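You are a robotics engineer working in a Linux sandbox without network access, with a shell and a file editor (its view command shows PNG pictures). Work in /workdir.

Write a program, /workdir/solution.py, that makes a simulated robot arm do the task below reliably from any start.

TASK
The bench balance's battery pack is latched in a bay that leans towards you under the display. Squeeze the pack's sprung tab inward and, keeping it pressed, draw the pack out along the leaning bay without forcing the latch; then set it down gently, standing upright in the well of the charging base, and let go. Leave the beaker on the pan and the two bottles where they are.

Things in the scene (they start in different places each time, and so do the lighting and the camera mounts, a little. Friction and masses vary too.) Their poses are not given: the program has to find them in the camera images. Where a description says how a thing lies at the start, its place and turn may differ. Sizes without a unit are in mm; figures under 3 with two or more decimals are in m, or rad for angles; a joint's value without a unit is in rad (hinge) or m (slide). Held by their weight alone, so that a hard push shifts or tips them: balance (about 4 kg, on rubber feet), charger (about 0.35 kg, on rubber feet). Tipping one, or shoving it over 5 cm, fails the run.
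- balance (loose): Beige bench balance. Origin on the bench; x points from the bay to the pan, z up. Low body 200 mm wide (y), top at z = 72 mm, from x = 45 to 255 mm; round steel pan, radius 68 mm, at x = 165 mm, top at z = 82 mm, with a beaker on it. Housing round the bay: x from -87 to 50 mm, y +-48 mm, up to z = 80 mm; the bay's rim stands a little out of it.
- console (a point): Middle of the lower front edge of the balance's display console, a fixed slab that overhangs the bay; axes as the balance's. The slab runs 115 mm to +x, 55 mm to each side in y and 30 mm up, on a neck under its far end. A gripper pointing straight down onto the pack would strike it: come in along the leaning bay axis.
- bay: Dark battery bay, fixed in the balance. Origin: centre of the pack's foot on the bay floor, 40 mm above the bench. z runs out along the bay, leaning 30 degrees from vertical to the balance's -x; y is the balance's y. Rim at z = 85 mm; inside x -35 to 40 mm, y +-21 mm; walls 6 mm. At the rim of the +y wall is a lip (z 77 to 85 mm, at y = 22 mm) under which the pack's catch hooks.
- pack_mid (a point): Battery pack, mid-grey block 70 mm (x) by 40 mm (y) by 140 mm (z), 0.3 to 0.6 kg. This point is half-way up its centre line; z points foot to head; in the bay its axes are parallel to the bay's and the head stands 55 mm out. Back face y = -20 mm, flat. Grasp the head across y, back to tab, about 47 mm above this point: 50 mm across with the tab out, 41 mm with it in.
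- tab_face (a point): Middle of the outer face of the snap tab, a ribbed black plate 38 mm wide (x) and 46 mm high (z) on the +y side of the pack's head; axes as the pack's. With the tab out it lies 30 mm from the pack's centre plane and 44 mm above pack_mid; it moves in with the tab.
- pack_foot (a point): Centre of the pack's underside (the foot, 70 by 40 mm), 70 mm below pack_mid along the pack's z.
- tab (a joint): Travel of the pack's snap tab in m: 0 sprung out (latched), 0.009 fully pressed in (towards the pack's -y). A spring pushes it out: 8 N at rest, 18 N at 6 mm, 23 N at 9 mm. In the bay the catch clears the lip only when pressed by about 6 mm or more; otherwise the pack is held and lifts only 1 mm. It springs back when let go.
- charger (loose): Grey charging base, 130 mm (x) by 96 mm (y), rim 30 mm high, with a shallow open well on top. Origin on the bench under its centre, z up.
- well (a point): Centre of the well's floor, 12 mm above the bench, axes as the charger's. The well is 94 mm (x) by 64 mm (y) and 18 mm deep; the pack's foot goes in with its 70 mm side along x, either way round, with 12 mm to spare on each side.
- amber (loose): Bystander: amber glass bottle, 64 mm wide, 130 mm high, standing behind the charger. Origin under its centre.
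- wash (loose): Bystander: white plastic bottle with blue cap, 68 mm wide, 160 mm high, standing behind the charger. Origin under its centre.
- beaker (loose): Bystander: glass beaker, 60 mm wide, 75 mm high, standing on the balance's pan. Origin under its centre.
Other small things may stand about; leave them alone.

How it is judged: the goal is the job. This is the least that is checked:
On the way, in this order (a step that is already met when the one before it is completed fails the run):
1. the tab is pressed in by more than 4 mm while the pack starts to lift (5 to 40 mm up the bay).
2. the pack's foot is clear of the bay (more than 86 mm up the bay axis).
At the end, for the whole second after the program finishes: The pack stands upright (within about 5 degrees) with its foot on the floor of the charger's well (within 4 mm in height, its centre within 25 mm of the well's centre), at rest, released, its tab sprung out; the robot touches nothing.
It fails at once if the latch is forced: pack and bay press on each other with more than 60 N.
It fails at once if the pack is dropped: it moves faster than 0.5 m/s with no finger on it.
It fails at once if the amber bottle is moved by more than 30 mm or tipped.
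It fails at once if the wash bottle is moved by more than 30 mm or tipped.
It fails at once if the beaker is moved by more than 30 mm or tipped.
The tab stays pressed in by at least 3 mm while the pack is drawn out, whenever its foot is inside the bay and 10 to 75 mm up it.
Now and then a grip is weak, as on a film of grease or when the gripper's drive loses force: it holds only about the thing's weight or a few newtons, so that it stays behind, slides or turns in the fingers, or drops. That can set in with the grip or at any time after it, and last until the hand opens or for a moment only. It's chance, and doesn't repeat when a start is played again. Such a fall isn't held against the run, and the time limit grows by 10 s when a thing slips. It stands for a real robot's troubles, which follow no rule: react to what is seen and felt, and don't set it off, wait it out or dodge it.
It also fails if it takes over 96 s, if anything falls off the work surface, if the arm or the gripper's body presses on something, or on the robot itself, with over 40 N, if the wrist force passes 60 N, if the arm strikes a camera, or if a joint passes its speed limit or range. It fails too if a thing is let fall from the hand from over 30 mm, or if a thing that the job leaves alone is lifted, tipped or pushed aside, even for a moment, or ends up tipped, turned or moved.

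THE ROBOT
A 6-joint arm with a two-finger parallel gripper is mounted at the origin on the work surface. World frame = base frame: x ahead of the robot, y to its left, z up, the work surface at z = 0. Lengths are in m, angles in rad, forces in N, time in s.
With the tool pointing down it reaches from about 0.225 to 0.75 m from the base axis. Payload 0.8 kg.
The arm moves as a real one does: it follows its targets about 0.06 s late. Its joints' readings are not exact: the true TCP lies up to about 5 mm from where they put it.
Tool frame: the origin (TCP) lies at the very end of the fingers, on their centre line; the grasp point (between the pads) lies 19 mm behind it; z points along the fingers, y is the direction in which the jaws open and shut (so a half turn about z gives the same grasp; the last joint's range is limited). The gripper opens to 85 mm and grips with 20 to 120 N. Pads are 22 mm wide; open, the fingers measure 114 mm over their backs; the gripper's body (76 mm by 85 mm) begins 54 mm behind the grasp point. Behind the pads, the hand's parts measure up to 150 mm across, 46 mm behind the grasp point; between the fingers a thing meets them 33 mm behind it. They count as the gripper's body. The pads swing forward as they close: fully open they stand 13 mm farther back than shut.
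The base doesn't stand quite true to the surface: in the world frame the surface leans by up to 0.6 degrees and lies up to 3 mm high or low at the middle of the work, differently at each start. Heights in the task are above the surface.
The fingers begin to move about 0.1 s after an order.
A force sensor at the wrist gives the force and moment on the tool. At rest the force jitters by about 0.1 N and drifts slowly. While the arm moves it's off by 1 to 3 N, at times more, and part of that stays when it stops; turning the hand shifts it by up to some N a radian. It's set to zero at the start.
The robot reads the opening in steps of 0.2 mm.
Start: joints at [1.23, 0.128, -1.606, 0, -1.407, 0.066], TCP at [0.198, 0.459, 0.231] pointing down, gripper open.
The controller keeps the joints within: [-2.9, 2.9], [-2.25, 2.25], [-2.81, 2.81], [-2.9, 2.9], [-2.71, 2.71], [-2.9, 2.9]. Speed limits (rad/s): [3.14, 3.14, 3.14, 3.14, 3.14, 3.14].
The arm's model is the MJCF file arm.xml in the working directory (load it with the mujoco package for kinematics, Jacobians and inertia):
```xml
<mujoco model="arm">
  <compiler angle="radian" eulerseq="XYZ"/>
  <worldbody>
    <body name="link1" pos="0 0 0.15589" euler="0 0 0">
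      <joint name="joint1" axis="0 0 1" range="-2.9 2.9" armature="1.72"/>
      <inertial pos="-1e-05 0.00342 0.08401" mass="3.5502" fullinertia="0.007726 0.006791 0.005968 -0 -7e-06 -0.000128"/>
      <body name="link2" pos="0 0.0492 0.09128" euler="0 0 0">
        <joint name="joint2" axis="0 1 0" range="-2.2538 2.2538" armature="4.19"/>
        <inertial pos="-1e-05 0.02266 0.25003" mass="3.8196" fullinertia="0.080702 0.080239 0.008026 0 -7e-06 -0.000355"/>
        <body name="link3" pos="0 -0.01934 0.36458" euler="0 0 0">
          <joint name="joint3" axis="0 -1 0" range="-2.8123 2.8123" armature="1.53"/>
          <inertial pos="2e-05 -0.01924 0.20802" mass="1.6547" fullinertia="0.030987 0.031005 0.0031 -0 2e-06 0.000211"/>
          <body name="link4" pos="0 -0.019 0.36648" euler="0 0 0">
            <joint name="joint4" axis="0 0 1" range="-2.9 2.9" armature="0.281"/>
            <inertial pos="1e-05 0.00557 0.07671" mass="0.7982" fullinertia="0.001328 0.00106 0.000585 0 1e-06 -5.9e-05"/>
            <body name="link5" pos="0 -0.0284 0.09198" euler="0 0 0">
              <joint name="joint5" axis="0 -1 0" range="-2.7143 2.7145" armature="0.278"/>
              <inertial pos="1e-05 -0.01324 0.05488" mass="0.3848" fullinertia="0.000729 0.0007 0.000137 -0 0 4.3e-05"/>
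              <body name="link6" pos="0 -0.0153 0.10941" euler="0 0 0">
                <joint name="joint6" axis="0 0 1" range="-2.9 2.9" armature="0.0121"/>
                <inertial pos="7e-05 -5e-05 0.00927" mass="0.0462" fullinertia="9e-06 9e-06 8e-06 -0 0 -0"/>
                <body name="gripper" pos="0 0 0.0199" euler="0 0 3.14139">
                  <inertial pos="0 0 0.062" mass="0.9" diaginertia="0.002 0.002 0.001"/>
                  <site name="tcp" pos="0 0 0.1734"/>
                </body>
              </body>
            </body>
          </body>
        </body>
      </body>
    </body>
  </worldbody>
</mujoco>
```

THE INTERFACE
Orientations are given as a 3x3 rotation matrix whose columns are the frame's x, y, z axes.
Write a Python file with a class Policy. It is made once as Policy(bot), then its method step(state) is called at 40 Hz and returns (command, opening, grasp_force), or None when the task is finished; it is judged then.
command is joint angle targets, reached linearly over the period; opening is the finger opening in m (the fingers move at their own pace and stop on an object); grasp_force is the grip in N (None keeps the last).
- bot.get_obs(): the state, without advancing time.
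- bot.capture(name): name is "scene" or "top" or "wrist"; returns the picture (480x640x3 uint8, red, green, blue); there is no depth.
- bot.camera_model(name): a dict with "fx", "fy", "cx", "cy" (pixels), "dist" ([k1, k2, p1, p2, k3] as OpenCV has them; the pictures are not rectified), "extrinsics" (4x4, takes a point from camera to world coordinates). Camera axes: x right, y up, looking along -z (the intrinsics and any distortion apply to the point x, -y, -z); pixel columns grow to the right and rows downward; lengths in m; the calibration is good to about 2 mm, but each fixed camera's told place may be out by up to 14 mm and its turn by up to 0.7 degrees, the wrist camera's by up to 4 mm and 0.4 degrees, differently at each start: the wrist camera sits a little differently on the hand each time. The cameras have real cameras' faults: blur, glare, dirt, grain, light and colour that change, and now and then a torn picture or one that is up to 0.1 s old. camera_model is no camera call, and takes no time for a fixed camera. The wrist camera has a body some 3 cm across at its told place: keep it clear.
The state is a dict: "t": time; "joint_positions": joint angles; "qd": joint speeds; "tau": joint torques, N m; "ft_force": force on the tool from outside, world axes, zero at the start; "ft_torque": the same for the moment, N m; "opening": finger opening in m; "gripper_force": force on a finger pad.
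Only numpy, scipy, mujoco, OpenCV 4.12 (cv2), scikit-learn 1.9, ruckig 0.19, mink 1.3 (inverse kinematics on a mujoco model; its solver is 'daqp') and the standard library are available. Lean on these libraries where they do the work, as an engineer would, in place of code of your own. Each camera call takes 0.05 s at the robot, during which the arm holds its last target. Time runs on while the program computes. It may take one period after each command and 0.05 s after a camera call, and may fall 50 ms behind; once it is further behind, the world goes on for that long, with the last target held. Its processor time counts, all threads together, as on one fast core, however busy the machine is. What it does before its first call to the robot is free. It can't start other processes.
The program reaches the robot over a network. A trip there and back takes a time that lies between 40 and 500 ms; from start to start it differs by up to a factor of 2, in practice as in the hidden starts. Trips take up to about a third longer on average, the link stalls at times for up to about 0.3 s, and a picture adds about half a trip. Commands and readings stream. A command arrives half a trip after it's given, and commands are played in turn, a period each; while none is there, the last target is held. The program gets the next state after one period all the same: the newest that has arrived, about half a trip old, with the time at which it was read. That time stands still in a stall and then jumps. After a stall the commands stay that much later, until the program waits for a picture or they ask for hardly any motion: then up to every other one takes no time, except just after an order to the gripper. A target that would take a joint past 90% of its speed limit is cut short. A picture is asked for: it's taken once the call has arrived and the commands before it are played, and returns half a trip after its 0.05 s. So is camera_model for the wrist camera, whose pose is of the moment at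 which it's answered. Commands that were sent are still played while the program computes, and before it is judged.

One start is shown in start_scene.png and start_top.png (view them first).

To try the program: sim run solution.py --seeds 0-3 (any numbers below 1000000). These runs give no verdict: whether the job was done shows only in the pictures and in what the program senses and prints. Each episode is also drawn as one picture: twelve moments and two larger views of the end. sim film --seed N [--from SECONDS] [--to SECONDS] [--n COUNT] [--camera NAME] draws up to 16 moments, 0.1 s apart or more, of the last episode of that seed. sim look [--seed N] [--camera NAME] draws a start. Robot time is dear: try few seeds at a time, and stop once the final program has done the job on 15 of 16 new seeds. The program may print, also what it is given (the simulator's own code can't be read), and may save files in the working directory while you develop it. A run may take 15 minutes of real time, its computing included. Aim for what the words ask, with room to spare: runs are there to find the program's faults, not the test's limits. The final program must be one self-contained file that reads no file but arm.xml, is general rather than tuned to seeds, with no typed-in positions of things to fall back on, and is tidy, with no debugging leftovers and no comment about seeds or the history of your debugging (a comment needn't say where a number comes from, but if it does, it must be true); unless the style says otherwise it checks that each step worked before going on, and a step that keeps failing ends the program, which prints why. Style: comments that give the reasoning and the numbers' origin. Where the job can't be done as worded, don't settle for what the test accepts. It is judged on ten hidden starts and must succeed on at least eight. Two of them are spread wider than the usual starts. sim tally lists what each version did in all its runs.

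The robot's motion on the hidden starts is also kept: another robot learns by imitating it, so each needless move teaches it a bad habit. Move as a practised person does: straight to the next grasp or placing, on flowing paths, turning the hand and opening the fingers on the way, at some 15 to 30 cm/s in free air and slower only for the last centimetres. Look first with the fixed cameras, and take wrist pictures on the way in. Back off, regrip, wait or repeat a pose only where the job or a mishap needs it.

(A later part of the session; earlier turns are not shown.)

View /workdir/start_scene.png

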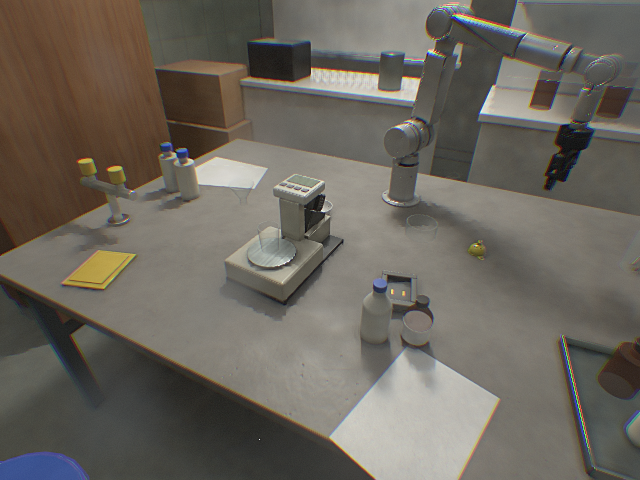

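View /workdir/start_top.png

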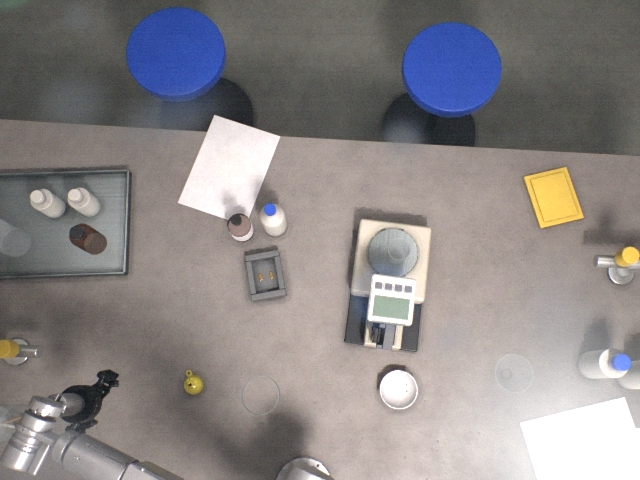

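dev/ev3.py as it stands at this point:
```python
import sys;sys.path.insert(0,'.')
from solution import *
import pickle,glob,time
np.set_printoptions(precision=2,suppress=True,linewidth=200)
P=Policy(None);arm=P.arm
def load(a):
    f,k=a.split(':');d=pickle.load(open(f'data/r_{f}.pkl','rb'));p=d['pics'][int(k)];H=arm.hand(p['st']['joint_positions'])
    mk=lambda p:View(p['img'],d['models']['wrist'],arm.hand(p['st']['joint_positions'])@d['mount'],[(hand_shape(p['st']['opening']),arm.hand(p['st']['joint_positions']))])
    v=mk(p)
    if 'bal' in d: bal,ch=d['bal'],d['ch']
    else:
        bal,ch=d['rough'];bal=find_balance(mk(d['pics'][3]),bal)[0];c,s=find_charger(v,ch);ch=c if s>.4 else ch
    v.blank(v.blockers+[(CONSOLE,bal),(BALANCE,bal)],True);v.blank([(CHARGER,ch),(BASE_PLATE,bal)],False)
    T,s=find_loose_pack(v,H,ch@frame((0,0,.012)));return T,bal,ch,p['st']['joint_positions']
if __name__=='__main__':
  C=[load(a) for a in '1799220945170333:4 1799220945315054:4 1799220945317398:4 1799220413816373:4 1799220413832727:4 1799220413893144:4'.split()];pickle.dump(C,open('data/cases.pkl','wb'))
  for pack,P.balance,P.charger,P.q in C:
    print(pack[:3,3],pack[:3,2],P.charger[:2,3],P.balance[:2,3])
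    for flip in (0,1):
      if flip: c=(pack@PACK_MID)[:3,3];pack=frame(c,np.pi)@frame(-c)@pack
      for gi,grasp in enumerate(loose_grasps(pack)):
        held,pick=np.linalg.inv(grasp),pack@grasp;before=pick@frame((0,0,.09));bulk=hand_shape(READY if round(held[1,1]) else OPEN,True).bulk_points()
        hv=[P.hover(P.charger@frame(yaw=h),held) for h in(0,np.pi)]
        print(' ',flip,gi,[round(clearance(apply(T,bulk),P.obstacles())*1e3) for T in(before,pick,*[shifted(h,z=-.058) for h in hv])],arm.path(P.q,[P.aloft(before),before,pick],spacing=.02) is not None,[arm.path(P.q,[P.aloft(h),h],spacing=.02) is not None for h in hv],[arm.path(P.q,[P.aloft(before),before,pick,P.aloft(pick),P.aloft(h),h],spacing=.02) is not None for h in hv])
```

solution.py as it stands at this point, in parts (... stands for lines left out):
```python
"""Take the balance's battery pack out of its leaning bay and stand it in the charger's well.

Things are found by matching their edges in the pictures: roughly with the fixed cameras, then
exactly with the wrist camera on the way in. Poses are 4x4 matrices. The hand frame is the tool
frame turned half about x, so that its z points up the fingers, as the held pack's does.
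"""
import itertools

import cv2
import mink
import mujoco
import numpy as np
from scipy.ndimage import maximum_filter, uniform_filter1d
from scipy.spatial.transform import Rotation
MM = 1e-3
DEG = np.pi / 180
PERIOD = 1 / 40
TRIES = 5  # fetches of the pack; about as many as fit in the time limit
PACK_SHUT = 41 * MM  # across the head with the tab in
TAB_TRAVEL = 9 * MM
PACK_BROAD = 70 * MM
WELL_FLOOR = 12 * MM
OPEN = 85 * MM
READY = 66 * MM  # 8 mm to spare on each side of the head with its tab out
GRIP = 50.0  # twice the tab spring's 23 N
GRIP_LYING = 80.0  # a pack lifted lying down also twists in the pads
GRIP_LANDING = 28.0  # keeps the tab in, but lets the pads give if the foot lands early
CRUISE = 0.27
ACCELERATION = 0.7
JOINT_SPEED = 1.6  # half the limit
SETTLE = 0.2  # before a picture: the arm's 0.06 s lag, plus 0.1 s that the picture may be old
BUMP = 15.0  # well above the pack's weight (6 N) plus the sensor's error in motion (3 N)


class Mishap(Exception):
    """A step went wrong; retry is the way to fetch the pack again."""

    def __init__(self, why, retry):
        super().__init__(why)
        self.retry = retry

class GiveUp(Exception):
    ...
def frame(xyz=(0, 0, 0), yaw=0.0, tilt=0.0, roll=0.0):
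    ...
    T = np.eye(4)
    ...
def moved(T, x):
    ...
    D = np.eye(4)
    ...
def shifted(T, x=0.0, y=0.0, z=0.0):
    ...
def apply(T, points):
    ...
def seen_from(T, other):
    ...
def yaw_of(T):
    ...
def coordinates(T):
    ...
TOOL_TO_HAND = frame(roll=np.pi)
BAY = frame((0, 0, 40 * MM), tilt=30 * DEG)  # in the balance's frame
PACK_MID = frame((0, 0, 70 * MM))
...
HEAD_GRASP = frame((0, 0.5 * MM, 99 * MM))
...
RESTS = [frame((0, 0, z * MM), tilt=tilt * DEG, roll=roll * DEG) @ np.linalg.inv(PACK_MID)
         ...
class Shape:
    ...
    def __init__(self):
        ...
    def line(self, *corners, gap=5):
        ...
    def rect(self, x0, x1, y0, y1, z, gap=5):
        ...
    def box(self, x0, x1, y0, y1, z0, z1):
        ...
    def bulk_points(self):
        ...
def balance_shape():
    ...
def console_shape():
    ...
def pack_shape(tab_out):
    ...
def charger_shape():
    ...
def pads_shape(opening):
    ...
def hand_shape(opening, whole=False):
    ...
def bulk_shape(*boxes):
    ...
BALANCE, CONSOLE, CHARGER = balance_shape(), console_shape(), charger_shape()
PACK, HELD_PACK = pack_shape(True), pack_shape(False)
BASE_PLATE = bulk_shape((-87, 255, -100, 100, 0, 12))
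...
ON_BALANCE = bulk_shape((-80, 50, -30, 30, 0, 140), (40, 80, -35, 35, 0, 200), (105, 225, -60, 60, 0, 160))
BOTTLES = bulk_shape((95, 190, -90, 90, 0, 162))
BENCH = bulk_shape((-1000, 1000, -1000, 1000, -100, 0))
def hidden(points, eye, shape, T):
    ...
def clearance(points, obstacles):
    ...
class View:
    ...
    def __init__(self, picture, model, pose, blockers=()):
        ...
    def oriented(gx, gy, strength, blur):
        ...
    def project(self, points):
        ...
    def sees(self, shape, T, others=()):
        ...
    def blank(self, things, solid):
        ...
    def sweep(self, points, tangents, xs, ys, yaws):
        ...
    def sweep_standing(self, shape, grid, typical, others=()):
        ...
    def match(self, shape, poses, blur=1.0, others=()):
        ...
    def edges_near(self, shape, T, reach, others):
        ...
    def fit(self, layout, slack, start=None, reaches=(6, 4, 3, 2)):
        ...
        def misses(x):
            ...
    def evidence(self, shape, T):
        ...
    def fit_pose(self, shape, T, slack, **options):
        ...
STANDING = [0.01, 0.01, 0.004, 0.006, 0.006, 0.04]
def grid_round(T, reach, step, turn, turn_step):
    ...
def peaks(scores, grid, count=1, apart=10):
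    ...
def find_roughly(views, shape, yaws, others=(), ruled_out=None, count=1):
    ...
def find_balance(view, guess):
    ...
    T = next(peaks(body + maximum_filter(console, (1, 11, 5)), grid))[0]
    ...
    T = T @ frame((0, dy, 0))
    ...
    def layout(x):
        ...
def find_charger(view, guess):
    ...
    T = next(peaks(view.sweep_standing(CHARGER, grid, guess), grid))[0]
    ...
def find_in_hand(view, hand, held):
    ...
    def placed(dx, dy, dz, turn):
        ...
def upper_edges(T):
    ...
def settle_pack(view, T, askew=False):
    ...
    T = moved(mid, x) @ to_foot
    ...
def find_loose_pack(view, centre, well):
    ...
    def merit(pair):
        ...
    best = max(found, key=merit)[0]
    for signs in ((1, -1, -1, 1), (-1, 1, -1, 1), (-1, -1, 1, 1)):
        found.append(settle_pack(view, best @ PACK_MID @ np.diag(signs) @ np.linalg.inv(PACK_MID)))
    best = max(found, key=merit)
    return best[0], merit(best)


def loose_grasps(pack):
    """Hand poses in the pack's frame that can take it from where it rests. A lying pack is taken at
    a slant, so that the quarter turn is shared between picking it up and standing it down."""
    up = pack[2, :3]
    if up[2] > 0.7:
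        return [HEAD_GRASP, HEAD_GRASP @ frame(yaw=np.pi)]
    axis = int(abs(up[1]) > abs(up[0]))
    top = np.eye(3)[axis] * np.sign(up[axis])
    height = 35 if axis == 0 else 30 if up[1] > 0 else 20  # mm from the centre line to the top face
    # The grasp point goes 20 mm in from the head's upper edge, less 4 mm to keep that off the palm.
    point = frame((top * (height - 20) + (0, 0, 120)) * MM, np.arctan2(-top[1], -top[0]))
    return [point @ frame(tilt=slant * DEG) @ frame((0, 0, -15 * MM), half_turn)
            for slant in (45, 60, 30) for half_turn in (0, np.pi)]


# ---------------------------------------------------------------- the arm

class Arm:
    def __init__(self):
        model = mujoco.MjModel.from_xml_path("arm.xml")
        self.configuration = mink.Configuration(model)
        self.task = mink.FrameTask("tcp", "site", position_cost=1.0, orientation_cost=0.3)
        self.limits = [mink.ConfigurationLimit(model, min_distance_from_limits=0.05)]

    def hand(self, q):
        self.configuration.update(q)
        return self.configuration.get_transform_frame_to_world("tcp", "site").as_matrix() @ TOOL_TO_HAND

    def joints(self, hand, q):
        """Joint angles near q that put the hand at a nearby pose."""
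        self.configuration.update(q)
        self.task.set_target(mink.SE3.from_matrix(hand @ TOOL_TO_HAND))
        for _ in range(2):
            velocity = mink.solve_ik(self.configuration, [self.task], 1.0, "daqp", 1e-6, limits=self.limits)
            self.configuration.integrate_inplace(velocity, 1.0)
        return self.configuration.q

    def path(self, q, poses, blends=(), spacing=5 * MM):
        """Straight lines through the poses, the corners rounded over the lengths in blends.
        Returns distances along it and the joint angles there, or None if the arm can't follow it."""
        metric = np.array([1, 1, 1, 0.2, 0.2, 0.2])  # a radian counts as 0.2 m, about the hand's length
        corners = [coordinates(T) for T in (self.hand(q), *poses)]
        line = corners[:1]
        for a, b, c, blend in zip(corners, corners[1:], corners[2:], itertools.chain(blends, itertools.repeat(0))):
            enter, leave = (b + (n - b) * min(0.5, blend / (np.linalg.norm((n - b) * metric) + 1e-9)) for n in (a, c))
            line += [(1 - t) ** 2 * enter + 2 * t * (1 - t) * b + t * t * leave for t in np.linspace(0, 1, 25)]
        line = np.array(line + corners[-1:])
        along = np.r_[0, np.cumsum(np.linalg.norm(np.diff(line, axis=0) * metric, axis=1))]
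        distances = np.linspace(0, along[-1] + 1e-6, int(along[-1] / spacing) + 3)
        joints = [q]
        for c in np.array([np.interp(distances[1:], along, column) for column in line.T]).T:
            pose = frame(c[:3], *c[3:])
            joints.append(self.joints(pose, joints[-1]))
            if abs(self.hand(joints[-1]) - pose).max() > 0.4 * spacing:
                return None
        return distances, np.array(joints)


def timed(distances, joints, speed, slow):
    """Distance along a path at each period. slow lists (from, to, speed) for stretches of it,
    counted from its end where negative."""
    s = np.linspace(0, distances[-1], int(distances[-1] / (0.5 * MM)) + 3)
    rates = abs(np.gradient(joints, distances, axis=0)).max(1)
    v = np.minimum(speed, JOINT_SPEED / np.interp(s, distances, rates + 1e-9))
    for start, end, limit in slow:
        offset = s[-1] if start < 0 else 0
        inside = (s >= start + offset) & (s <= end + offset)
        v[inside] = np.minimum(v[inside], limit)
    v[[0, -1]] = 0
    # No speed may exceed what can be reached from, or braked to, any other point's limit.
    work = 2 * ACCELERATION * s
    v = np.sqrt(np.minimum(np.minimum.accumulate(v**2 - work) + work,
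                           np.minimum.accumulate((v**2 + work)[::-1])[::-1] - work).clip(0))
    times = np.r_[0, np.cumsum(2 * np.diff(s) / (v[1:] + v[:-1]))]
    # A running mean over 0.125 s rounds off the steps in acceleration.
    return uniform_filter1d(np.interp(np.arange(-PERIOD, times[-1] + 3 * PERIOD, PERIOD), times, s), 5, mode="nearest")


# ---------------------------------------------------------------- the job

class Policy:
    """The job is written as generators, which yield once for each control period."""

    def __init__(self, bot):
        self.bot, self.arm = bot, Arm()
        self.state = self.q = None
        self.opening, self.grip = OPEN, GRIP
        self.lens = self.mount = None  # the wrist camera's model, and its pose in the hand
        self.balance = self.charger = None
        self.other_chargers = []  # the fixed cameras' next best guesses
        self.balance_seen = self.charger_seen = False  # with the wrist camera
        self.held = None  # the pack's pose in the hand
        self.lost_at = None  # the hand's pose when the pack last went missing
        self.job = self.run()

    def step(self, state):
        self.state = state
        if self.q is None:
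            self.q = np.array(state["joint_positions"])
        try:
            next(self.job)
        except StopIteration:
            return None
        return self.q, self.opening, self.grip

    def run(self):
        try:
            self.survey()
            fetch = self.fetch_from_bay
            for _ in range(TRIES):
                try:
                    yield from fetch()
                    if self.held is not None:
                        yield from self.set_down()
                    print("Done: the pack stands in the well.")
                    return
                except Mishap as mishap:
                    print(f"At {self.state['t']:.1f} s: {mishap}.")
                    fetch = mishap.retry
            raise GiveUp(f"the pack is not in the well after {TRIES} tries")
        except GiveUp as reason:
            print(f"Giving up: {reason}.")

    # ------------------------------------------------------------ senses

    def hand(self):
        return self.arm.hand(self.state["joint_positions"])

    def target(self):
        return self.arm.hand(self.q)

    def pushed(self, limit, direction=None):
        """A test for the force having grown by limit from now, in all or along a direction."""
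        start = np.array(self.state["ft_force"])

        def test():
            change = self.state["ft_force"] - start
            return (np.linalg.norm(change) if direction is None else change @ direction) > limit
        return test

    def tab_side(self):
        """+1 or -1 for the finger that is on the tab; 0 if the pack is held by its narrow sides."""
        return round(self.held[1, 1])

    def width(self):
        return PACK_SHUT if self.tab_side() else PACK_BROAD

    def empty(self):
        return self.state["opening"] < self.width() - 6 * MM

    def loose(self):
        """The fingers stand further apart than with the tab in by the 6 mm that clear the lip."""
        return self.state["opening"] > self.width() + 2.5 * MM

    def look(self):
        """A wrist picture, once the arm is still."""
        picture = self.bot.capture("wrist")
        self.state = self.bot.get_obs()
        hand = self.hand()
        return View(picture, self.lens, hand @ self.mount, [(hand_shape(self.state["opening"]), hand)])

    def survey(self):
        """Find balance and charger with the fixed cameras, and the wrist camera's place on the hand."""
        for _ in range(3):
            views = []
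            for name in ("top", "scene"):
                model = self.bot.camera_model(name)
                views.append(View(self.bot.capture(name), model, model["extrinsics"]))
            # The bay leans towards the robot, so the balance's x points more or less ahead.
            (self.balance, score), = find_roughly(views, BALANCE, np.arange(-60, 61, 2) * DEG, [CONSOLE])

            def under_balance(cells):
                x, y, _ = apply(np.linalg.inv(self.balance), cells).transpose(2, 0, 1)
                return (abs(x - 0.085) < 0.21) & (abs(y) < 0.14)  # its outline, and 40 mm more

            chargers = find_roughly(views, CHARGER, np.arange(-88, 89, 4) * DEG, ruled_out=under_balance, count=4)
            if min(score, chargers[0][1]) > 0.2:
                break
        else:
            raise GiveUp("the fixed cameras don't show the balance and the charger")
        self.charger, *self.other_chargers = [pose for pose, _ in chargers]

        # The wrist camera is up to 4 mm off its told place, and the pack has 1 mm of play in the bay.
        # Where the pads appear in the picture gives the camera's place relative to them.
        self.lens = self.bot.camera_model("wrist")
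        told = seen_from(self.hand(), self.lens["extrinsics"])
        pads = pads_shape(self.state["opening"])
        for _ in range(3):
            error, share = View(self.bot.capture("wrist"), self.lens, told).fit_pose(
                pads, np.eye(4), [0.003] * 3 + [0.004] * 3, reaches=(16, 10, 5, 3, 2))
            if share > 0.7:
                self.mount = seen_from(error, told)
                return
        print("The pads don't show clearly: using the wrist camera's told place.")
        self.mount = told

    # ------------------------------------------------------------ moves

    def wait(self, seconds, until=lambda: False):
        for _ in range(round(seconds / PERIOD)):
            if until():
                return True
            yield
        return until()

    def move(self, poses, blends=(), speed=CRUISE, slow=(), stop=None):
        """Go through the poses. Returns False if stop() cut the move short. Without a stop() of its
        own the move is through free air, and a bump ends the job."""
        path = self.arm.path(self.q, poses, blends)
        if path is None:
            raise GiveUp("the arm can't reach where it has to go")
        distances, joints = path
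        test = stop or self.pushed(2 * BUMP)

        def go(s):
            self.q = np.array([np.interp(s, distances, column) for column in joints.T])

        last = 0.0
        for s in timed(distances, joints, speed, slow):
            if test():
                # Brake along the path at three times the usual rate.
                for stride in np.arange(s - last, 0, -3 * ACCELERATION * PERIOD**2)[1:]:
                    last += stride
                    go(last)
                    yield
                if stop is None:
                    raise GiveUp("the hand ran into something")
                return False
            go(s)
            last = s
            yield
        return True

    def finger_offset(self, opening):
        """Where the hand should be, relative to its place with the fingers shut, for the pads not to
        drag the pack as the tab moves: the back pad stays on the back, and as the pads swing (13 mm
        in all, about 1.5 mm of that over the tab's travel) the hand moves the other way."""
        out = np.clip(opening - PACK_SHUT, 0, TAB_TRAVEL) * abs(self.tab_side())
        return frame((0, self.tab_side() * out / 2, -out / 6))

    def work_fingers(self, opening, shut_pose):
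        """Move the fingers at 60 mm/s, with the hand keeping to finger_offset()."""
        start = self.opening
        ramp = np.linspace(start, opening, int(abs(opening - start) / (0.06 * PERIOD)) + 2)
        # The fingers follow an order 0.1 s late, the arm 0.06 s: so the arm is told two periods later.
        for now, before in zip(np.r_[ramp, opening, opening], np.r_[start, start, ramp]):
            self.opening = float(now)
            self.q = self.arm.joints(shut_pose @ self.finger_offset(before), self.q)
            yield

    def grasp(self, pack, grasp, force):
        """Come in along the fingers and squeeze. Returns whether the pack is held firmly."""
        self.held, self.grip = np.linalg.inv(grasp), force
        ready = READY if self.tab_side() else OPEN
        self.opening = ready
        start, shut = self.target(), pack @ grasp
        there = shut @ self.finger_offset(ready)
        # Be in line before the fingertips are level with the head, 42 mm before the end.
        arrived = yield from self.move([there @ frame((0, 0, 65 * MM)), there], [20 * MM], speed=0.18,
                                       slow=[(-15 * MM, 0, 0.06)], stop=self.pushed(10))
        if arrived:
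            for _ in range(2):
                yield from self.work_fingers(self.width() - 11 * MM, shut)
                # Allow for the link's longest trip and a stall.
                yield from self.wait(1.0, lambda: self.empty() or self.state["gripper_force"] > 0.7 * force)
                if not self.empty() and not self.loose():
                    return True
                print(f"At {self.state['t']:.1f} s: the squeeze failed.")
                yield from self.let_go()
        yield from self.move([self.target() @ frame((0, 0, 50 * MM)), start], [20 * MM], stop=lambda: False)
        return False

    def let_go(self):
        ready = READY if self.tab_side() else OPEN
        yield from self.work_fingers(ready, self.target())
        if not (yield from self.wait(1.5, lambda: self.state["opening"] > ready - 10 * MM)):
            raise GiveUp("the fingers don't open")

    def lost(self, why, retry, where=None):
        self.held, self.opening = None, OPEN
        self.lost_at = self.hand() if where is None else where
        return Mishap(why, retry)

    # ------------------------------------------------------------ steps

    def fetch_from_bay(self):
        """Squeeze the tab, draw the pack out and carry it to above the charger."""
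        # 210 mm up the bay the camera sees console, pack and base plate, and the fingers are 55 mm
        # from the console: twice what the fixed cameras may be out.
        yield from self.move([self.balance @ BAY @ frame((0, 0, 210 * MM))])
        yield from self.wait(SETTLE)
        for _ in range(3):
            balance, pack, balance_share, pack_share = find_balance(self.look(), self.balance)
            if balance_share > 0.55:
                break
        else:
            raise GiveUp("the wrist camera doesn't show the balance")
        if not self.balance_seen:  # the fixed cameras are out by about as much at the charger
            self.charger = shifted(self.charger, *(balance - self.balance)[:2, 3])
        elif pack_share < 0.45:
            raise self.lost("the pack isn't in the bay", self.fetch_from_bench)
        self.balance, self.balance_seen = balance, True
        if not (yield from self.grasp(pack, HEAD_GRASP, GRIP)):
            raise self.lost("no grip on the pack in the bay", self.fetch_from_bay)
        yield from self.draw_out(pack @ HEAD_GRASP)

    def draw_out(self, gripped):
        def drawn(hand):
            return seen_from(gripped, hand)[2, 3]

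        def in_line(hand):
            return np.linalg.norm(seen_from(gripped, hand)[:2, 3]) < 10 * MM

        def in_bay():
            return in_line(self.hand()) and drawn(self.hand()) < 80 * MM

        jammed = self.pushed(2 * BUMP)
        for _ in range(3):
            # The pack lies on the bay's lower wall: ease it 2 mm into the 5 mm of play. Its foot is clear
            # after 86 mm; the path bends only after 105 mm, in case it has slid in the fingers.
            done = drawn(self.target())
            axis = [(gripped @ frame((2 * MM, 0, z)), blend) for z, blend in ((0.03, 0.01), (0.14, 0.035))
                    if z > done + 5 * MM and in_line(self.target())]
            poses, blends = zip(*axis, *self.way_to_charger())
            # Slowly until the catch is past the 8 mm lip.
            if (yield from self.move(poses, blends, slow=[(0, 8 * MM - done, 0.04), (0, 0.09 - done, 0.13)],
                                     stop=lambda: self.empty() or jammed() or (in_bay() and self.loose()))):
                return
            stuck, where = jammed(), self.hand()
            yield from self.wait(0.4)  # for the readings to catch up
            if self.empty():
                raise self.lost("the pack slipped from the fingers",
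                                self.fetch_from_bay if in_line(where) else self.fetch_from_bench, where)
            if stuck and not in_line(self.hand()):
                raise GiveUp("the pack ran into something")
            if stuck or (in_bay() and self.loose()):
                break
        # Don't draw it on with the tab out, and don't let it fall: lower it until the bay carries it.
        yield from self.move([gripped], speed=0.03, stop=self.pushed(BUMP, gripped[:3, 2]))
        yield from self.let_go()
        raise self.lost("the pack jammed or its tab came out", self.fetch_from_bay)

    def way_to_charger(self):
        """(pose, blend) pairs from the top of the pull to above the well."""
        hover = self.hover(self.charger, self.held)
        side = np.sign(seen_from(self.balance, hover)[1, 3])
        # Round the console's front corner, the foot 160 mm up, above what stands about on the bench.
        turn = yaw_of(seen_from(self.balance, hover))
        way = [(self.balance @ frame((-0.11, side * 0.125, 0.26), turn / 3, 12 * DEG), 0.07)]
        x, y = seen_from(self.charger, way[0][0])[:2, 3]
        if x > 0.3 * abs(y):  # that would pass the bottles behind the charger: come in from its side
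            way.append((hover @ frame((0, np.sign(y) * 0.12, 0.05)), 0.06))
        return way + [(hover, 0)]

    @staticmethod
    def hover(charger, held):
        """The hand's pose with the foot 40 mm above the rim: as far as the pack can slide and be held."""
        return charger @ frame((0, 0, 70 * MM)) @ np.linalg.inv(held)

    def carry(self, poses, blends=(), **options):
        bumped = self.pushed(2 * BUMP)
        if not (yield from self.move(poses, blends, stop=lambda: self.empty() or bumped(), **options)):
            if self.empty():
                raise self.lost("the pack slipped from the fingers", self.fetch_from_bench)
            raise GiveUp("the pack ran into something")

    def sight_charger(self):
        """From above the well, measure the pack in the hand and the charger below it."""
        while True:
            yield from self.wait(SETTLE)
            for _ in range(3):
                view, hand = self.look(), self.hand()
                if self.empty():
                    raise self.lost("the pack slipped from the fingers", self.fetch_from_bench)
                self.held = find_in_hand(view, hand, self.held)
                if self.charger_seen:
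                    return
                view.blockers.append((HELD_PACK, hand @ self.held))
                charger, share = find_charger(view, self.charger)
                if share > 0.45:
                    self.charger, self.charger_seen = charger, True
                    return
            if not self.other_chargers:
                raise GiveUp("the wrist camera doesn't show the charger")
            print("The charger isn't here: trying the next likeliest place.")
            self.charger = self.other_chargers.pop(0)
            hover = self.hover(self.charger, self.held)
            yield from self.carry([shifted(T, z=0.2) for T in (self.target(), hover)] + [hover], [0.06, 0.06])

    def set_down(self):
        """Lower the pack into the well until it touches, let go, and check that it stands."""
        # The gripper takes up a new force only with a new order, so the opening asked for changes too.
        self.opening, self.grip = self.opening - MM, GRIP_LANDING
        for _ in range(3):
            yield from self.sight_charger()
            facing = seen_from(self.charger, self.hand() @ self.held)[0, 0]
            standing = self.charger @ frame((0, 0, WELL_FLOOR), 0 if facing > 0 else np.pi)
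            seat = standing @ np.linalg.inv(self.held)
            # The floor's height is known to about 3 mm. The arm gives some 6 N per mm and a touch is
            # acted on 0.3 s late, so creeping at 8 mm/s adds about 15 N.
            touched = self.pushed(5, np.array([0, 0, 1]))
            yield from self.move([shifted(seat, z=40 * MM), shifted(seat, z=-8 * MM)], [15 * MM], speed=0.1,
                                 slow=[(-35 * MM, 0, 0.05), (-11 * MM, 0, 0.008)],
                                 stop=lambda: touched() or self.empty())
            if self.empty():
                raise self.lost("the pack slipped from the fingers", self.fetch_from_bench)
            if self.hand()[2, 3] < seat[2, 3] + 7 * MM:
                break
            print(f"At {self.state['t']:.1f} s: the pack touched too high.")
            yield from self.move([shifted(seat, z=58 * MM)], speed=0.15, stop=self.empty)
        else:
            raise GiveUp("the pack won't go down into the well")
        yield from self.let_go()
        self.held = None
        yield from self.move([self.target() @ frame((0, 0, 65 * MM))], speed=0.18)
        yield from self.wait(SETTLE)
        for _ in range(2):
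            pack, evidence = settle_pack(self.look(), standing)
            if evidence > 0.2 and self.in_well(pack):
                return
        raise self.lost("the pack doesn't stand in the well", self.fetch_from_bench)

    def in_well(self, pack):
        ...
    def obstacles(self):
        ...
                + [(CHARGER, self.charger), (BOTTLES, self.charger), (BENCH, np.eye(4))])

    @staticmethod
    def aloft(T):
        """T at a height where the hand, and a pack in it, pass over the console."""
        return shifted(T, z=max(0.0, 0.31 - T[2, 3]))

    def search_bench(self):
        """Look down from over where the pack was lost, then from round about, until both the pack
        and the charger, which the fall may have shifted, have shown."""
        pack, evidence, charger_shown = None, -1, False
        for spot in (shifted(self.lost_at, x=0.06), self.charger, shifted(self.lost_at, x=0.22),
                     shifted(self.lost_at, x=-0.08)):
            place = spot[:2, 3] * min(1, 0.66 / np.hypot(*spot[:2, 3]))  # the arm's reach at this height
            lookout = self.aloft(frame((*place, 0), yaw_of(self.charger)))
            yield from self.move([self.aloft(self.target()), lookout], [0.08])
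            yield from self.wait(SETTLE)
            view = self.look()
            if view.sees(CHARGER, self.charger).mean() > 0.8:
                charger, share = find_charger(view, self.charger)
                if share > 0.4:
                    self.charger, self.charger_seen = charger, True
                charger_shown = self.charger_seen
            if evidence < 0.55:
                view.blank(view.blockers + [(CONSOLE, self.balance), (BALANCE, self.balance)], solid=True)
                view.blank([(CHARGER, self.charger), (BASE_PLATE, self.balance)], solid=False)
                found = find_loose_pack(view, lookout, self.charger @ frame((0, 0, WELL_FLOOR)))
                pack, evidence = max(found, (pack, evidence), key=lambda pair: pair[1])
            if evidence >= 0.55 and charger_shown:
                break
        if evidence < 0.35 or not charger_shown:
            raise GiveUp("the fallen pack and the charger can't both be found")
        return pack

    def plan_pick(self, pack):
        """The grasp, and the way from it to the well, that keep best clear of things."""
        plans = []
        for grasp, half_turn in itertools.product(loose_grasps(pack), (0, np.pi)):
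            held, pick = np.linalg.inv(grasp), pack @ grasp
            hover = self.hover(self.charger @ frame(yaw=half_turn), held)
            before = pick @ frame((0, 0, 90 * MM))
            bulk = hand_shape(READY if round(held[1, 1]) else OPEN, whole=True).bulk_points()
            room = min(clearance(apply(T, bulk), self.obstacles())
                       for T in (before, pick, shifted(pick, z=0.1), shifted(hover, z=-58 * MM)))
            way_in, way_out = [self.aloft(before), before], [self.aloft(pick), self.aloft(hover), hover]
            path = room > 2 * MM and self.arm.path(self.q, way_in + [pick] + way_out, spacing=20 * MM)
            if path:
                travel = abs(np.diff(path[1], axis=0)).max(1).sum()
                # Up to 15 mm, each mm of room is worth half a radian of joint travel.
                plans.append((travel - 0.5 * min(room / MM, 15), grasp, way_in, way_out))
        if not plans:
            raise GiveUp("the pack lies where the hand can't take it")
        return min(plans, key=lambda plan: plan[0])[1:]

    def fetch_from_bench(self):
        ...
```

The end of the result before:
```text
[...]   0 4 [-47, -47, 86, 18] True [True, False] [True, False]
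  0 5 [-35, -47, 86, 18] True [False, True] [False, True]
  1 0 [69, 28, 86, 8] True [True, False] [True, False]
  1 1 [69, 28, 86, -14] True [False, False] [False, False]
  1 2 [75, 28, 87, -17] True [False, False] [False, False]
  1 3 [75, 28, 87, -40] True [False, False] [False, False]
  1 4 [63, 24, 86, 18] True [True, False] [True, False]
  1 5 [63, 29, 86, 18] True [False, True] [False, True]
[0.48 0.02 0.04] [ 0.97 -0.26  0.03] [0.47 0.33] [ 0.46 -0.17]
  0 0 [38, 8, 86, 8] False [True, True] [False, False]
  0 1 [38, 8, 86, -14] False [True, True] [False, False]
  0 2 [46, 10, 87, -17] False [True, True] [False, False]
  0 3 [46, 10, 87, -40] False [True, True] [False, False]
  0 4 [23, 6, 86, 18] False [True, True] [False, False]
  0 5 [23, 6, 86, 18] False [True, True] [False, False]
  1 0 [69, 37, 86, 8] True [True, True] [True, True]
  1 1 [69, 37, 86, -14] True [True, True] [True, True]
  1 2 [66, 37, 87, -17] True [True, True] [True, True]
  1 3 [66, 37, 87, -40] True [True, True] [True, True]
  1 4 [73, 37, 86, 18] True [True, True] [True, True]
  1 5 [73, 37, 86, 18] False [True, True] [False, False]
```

```bash
cd /workdir; python - <<'E'
s=open('solution.py').read()
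def rep(a,b):
    global s
    assert s.count(a)==1,a
    s=s.replace(a,b)
def cut(a,b,new):
    global s
    i=s.index(a);j=s.index(b) if b else len(s);s=s[:i]+new+s[j:]
cut("def loose_grasps","# ---------------------------------------------------------------- the arm",'''def grasps_from_above(pack, slants, heights):
    """Hand poses in the frame of a lying pack: so many degrees from its long axis, the grasp point
    so many mm from its foot."""
    up = pack[2, :3]
    axis = int(abs(up[1]) > abs(up[0]))
    top = np.eye(3)[axis] * np.sign(up[axis])
    face = 35 if axis == 0 else 30 if up[1] > 0 else 20  # mm from the centre line to the upper face
    # The grasp point goes 20 mm under that face, less 4 mm to keep the pack off the palm.
    return [frame((top * (face - 20) + (0, 0, height)) * MM, np.arctan2(-top[1], -top[0]), slant * DEG)
            @ frame((0, 0, -15 * MM), half_turn)
            for slant, height, half_turn in itertools.product(slants, heights, (0, np.pi))]


def grasps_to_stand(pack):
    """Grasps with which the pack can be stood in the well. A lying one is taken by the head at a
    slant, so that the quarter turn is shared between picking it up and standing it down."""
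    if pack[2, 2] > 0.7:
        return [HEAD_GRASP, HEAD_GRASP @ frame(yaw=np.pi)]
    return grasps_from_above(pack, (45, 60), (120,))


''')
cut("    def joints(self, hand, q)","    def path(self",'''    def joints(self, hand, q, rounds=5):
        """Joint angles near q that put the hand at the pose, or None if there are none."""
        self.configuration.update(q)
        self.task.set_target(mink.SE3.from_matrix(hand @ TOOL_TO_HAND))
        for _ in range(rounds):
            step = mink.solve_ik(self.configuration, [self.task], 1.0, "daqp", 1e-7, limits=self.limits)
            self.configuration.integrate_inplace(step / max(1, abs(step).max() / 0.5), 1.0)
            if abs(self.task.compute_error(self.configuration)).max() < 0.05 * MM:
                return self.configuration.q
        return None

    def postures(self, hand):
        """The different elbow-up joint angles for a pose: the wrist can be folded and wound several ways."""
        found = []
        for wrist in itertools.product((-1.5, 0, 1.5), (-1, 1), (-1.5, 1.5)):
            q = self.joints(hand, np.array([np.arctan2(hand[1, 3], hand[0, 3]), 0.1, -1.6, *wrist]), 20)
            if q is not None and abs(q[4]) < 2.1 and all(abs(q - other).max() > 0.1 for other in found):
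                found.append(q)
        return found

    def swing(self, start, end):
        """A path that is straight in the joints, for turns that would cross the wrist's singularity."""
        joints = np.linspace(start, end, 25)
        steps = np.linalg.norm(np.diff([self.hand(q)[:3, 3] for q in joints], axis=0), axis=1)
        return np.r_[0, np.cumsum(steps + 0.05 * abs(end - start).max() / 24 + 1e-6)], joints

''')
rep('''            pose = frame(c[:3], *c[3:])
            joints.append(self.joints(pose, joints[-1]))
            if abs(self.hand(joints[-1]) - pose).max() > 0.4 * spacing:
                return None
''','''            joints.append(self.joints(frame(c[:3], *c[3:]), joints[-1]))
            if joints[-1] is None:
                return None
''')
rep('''    def move(self, poses, blends=(), speed=CRUISE, slow=(), stop=None):
        """Go through the poses. Returns False if stop() cut the move short. Without a stop() of its
        own the move is through free air, and a bump ends the job."""
        path = self.arm.path(self.q, poses, blends)
        if path is None:''','''    def move(self, poses, blends=(), **options):
        return (yield from self.follow(self.arm.path(self.q, poses, blends), **options))

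    def follow(self, path, speed=CRUISE, slow=(), stop=None):
        """Run along a path. Returns False if stop() cut the move short. Without a stop() of its
        own the move is through free air, and a bump ends the job."""
        if path is None:''')
rep('''            self.q = self.arm.joints(shut_pose @ self.finger_offset(before), self.q)
''','''            q = self.arm.joints(shut_pose @ self.finger_offset(before), self.q)
            self.q = self.q if q is None else q
''')
rep('''    def carry(self, poses, blends=(), **options):
        bumped = self.pushed(2 * BUMP)
        if not (yield from self.move(poses, blends, stop=lambda: self.empty() or bumped(), **options)):''','''    def carry(self, path, **options):
        bumped = self.pushed(2 * BUMP)
        if not (yield from self.follow(path, stop=lambda: self.empty() or bumped(), **options)):''')
rep('''            yield from self.carry([shifted(T, z=0.2) for T in (self.target(), hover)] + [hover], [0.06, 0.06])''','''            over = [self.aloft(self.target()), self.aloft(hover), hover]
            yield from self.carry(self.arm.path(self.q, over, [0.06, 0.06]))''')
cut("    def set_down(self)","        yield from self.let_go()\n        self.held = None",'''    def lower(self, resting):
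        """Lower the pack to that pose until it touches. Returns whether it got all the way down."""
        seat = resting @ np.linalg.inv(self.held)
        # The height is known to about 3 mm. The arm gives some 6 N per mm and a touch is acted on
        # 0.3 s late, so creeping at 8 mm/s adds about 15 N.
        touched = self.pushed(5, np.array([0, 0, 1]))
        yield from self.move([shifted(seat, z=40 * MM), shifted(seat, z=-8 * MM)], [15 * MM], speed=0.1,
                             slow=[(-35 * MM, 0, 0.05), (-12 * MM, 0, 0.008)],
                             stop=lambda: touched() or self.empty())
        if self.empty():
            raise self.lost("the pack slipped from the fingers", self.fetch_from_bench)
        return self.hand()[2, 3] < seat[2, 3] + 7 * MM

    def set_down(self):
        """Lower the pack into the well until it touches, let go, and check that it stands."""
        # The gripper takes up a new force only with a new order, so the opening asked for changes too.
        self.opening, self.grip = self.opening - MM, GRIP_LANDING
        for _ in range(3):
            yield from self.sight_charger()
            facing = seen_from(self.charger, self.hand() @ self.held)[0, 0]
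            standing = self.charger @ frame((0, 0, WELL_FLOOR), 0 if facing > 0 else np.pi)
            if (yield from self.lower(standing)):
                break
            print(f"At {self.state['t']:.1f} s: the pack touched too high.")
            yield from self.carry(self.arm.path(self.q, [self.hover(standing, self.held)]), speed=0.15)
        else:
            raise GiveUp("the pack won't go down into the well")
''')
rep('''    def hover(charger, held):
        """The hand's pose with the foot 40 mm above the rim: as far as the pack can slide and be held."""
        return charger @ frame((0, 0, 70 * MM)) @ np.linalg.inv(held)''','''    def hover(resting, held):
        """The hand's pose with the pack 58 mm above where it is to rest. That is 40 mm above the
        well's rim, which is as far as the pack can slide in the fingers and still be held."""
        return shifted(resting @ np.linalg.inv(held), z=58 * MM)

    def well(self, half_turn=False):
        """The pack's pose when it stands in the well."""
        return self.charger @ frame((0, 0, WELL_FLOOR), np.pi * half_turn)''')
s=s.replace("self.hover(self.charger, self.held)","self.hover(self.well(), self.held)")
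rep('''            facing = seen_from(self.charger, self.hand() @ self.held)[0, 0]
            standing = self.charger @ frame((0, 0, WELL_FLOOR), 0 if facing > 0 else np.pi)
''','''            standing = self.well(seen_from(self.charger, self.hand() @ self.held)[0, 0] < 0)
''')
rep("find_loose_pack(view, lookout, self.charger @ frame((0, 0, WELL_FLOOR)))","find_loose_pack(view, lookout, self.well())")
rep('''            yield from self.move([self.aloft(self.target()), lookout], [0.08])
''','''            yield from self.go_aloft(lookout)
''')
rep('''    def search_bench(self):''','''    def go_aloft(self, pose):
        """Rise, and go to a pose above everything."""
        path = self.arm.path(self.q, [self.aloft(self.target()), pose], [0.08])
        postures = [] if path else self.arm.postures(pose)
        if postures:
            yield from self.move([self.aloft(self.target())])
            path = self.arm.swing(self.q, min(postures, key=lambda q: abs(q - self.q).max()))
        yield from self.follow(path)

    def search_bench(self):''')
cut("    def plan_pick",None,'''    def plan_transfer(self, pack, grasps, goals):
        """The best of the grasps for taking the pack to one of the goal poses, or None."""
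        obstacles, plans = self.obstacles(), []

        def swings_clear(points, start, end):
            return all(clearance(apply(self.arm.hand(q), points), obstacles) > 10 * MM
                       for q in np.linspace(start, end, 12))

        for grasp in grasps:
            held, pick = np.linalg.inv(grasp), pack @ grasp
            before = pick @ frame((0, 0, 90 * MM))
            bulk = hand_shape(READY if round(held[1, 1]) else OPEN, whole=True).bulk_points()
            laden = np.r_[bulk, apply(held, PACK.bulk_points())]
            room = min(clearance(apply(T, bulk), obstacles)
                       for T in (before, pick, shifted(pick, z=0.07), shifted(pick, z=0.14)))
            starts = [(q, self.arm.path(q, [before, pick, self.aloft(pick)], spacing=15 * MM))
                      for q in (self.arm.postures(self.aloft(before)) if room > 2 * MM else ())
                      if swings_clear(bulk, self.q, q)]
            starts = [(q, path[1]) for q, path in starts if path]
            for goal in goals if starts else ():
                seat = goal @ grasp
                least = min(room, *(clearance(apply(shifted(seat, z=z), bulk), obstacles) for z in (0, 0.07, 0.14)))
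                for end in self.arm.postures(self.aloft(seat)) if least > 2 * MM else ():
                    down = self.arm.path(end, [shifted(seat, z=-10 * MM)], spacing=15 * MM)
                    for start, up in starts if down else ():
                        if swings_clear(laden, up[-1], end):
                            travel = abs(np.diff(np.vstack([self.q, up, down[1]]), axis=0)).max(1).sum()
                            # Up to 15 mm, each mm of room is worth half a radian of joint travel.
                            plans.append((travel - 0.5 * min(least / MM, 15), Transfer(grasp, goal, start, end)))
        return min(plans, key=lambda plan: plan[0], default=(0, None))[1]

    def plan_to_well(self, pack):
        return self.plan_transfer(pack, grasps_to_stand(pack), [self.well(), self.well(half_turn=True)])

    def plan_turning(self, pack):
        """For a pack whose head can't be taken at a slant: lay it down again with the head towards
        the robot, where it lies now if that will do, or else close by."""
        x, y, _ = (pack @ PACK_MID)[:3, 3]
        heading = np.arctan2(pack[1, 2], pack[0, 2])
        for dx, dy in ((0, 0), (-0.07, 0), (0, 0.06), (0, -0.06), (-0.14, 0), (-0.14, 0.05), (-0.14, -0.05)):
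            turn = np.arctan2(-y - dy, -x - dx) - heading
            goal = frame((x + dx, y + dy, 0), turn) @ frame((-x, -y, 0))
            # It goes down flat on the bench, on the side that is underneath now.
            rest = max(RESTS[1:], key=lambda T: T[2, :3] @ pack[2, :3])
            goal = goal @ frame((x, y, 0), heading - np.arctan2(rest[1, 2], rest[0, 2])) @ rest
            things = [thing for thing in self.obstacles() if thing[0] is not BENCH]
            if clearance(apply(goal, PACK.bulk_points()), things) > 10 * MM and self.plan_to_well(goal):
                plan = self.plan_transfer(pack, grasps_from_above(pack, (90,), (80, 115)), [goal])
                if plan:
                    return plan
        return None

    def transfer(self, pack, plan):
        """Pick the pack up from the bench and carry it to above the plan's goal."""
        yield from self.move([self.aloft(self.target())])
        yield from self.follow(self.arm.swing(self.q, plan.start))
        self.opening = OPEN
        yield from self.move([pack @ plan.grasp @ frame((0, 0, 90 * MM))])
        yield from self.wait(SETTLE)
        view = self.look()
        pack, evidence = max((settle_pack(view, pack, askew) for askew in (False, True)), key=lambda pair: pair[1])
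        if evidence < 0.2:
            raise self.lost("the pack isn't where it seemed to lie", self.fetch_from_bench)
        if not (yield from self.grasp(pack, plan.grasp, GRIP_LYING)):
            raise self.lost("no grip on the fallen pack", self.fetch_from_bench)
        yield from self.carry(self.arm.path(self.q, [self.aloft(self.target())]), slow=[(0, 15 * MM, 0.08)])
        yield from self.carry(self.arm.swing(self.q, plan.end))
        yield from self.carry(self.arm.path(self.q, [self.hover(plan.goal, self.held)]))

    def fetch_from_bench(self):
        """Find the fallen pack, pick it up and carry it, upright, to above the charger."""
        pack = yield from self.search_bench()
        if self.in_well(pack):
            return
        plan = self.plan_to_well(pack)
        turning = None if plan or pack[2, 2] > 0.7 else self.plan_turning(pack)
        if turning:
            yield from self.transfer(pack, turning)
            yield from self.wait(SETTLE)
            yield from self.lower(turning.goal)
            yield from self.let_go()
            pack, self.held = turning.goal, None
            yield from self.move([self.aloft(self.target())])
            plan = self.plan_to_well(pack)
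        if not plan:
            raise GiveUp("the pack lies where the hand can't take it")
        yield from self.transfer(pack, plan)
''')
rep('''class Mishap(''','''# A way to move a fallen pack: the hand in the pack's frame, the pack's pose to be reached, and the
# joint angles aloft over the pick and over the goal.
Transfer = collections.namedtuple("Transfer", "grasp goal start end")


class Mishap(''')
s=s.replace("\n\n\n# A way to move","\n\n# A way to move")
rep("import itertools\n","import collections\nimport itertools\n")
open('solution.py','w').write(s)
E
cat > dev/ev4.py <<'E'
import sys;sys.path.insert(0,'.')
from solution import *
import pickle,time
np.set_printoptions(precision=2,suppress=True,linewidth=200)
P=Policy(None)
for pack,P.balance,P.charger,P.q in pickle.load(open('data/cases.pkl','rb')):
    t=time.process_time();p=P.plan_to_well(pack);u=None if p else P.plan_turning(pack)
    print(pack[:3,3],'direct' if p else 'turn' if u else None,(p or u) and ((p or u).start,(p or u).end,(p or u).goal[:3,3]),round(time.process_time()-t,1))
E
python dev/ev4.py
```

```text
[ 0.54 -0.01  0.02] None None 1.7
[ 0.47 -0.01  0.02] None None 0.2
[0.62 0.02 0.02] None None 1.5
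[0.45 0.01 0.03] None None 0.9
[0.42 0.01 0.03] None None 0.7
[0.48 0.02 0.04] turn (array([ 0.08,  0.24, -1.31, -0.04, -1.57, -2.8 ]), array([ 0.06,  0.21, -1.34,  0.  , -1.59,  0.06]), array([ 0.61, -0.  ,  0.03])) 0.4
```

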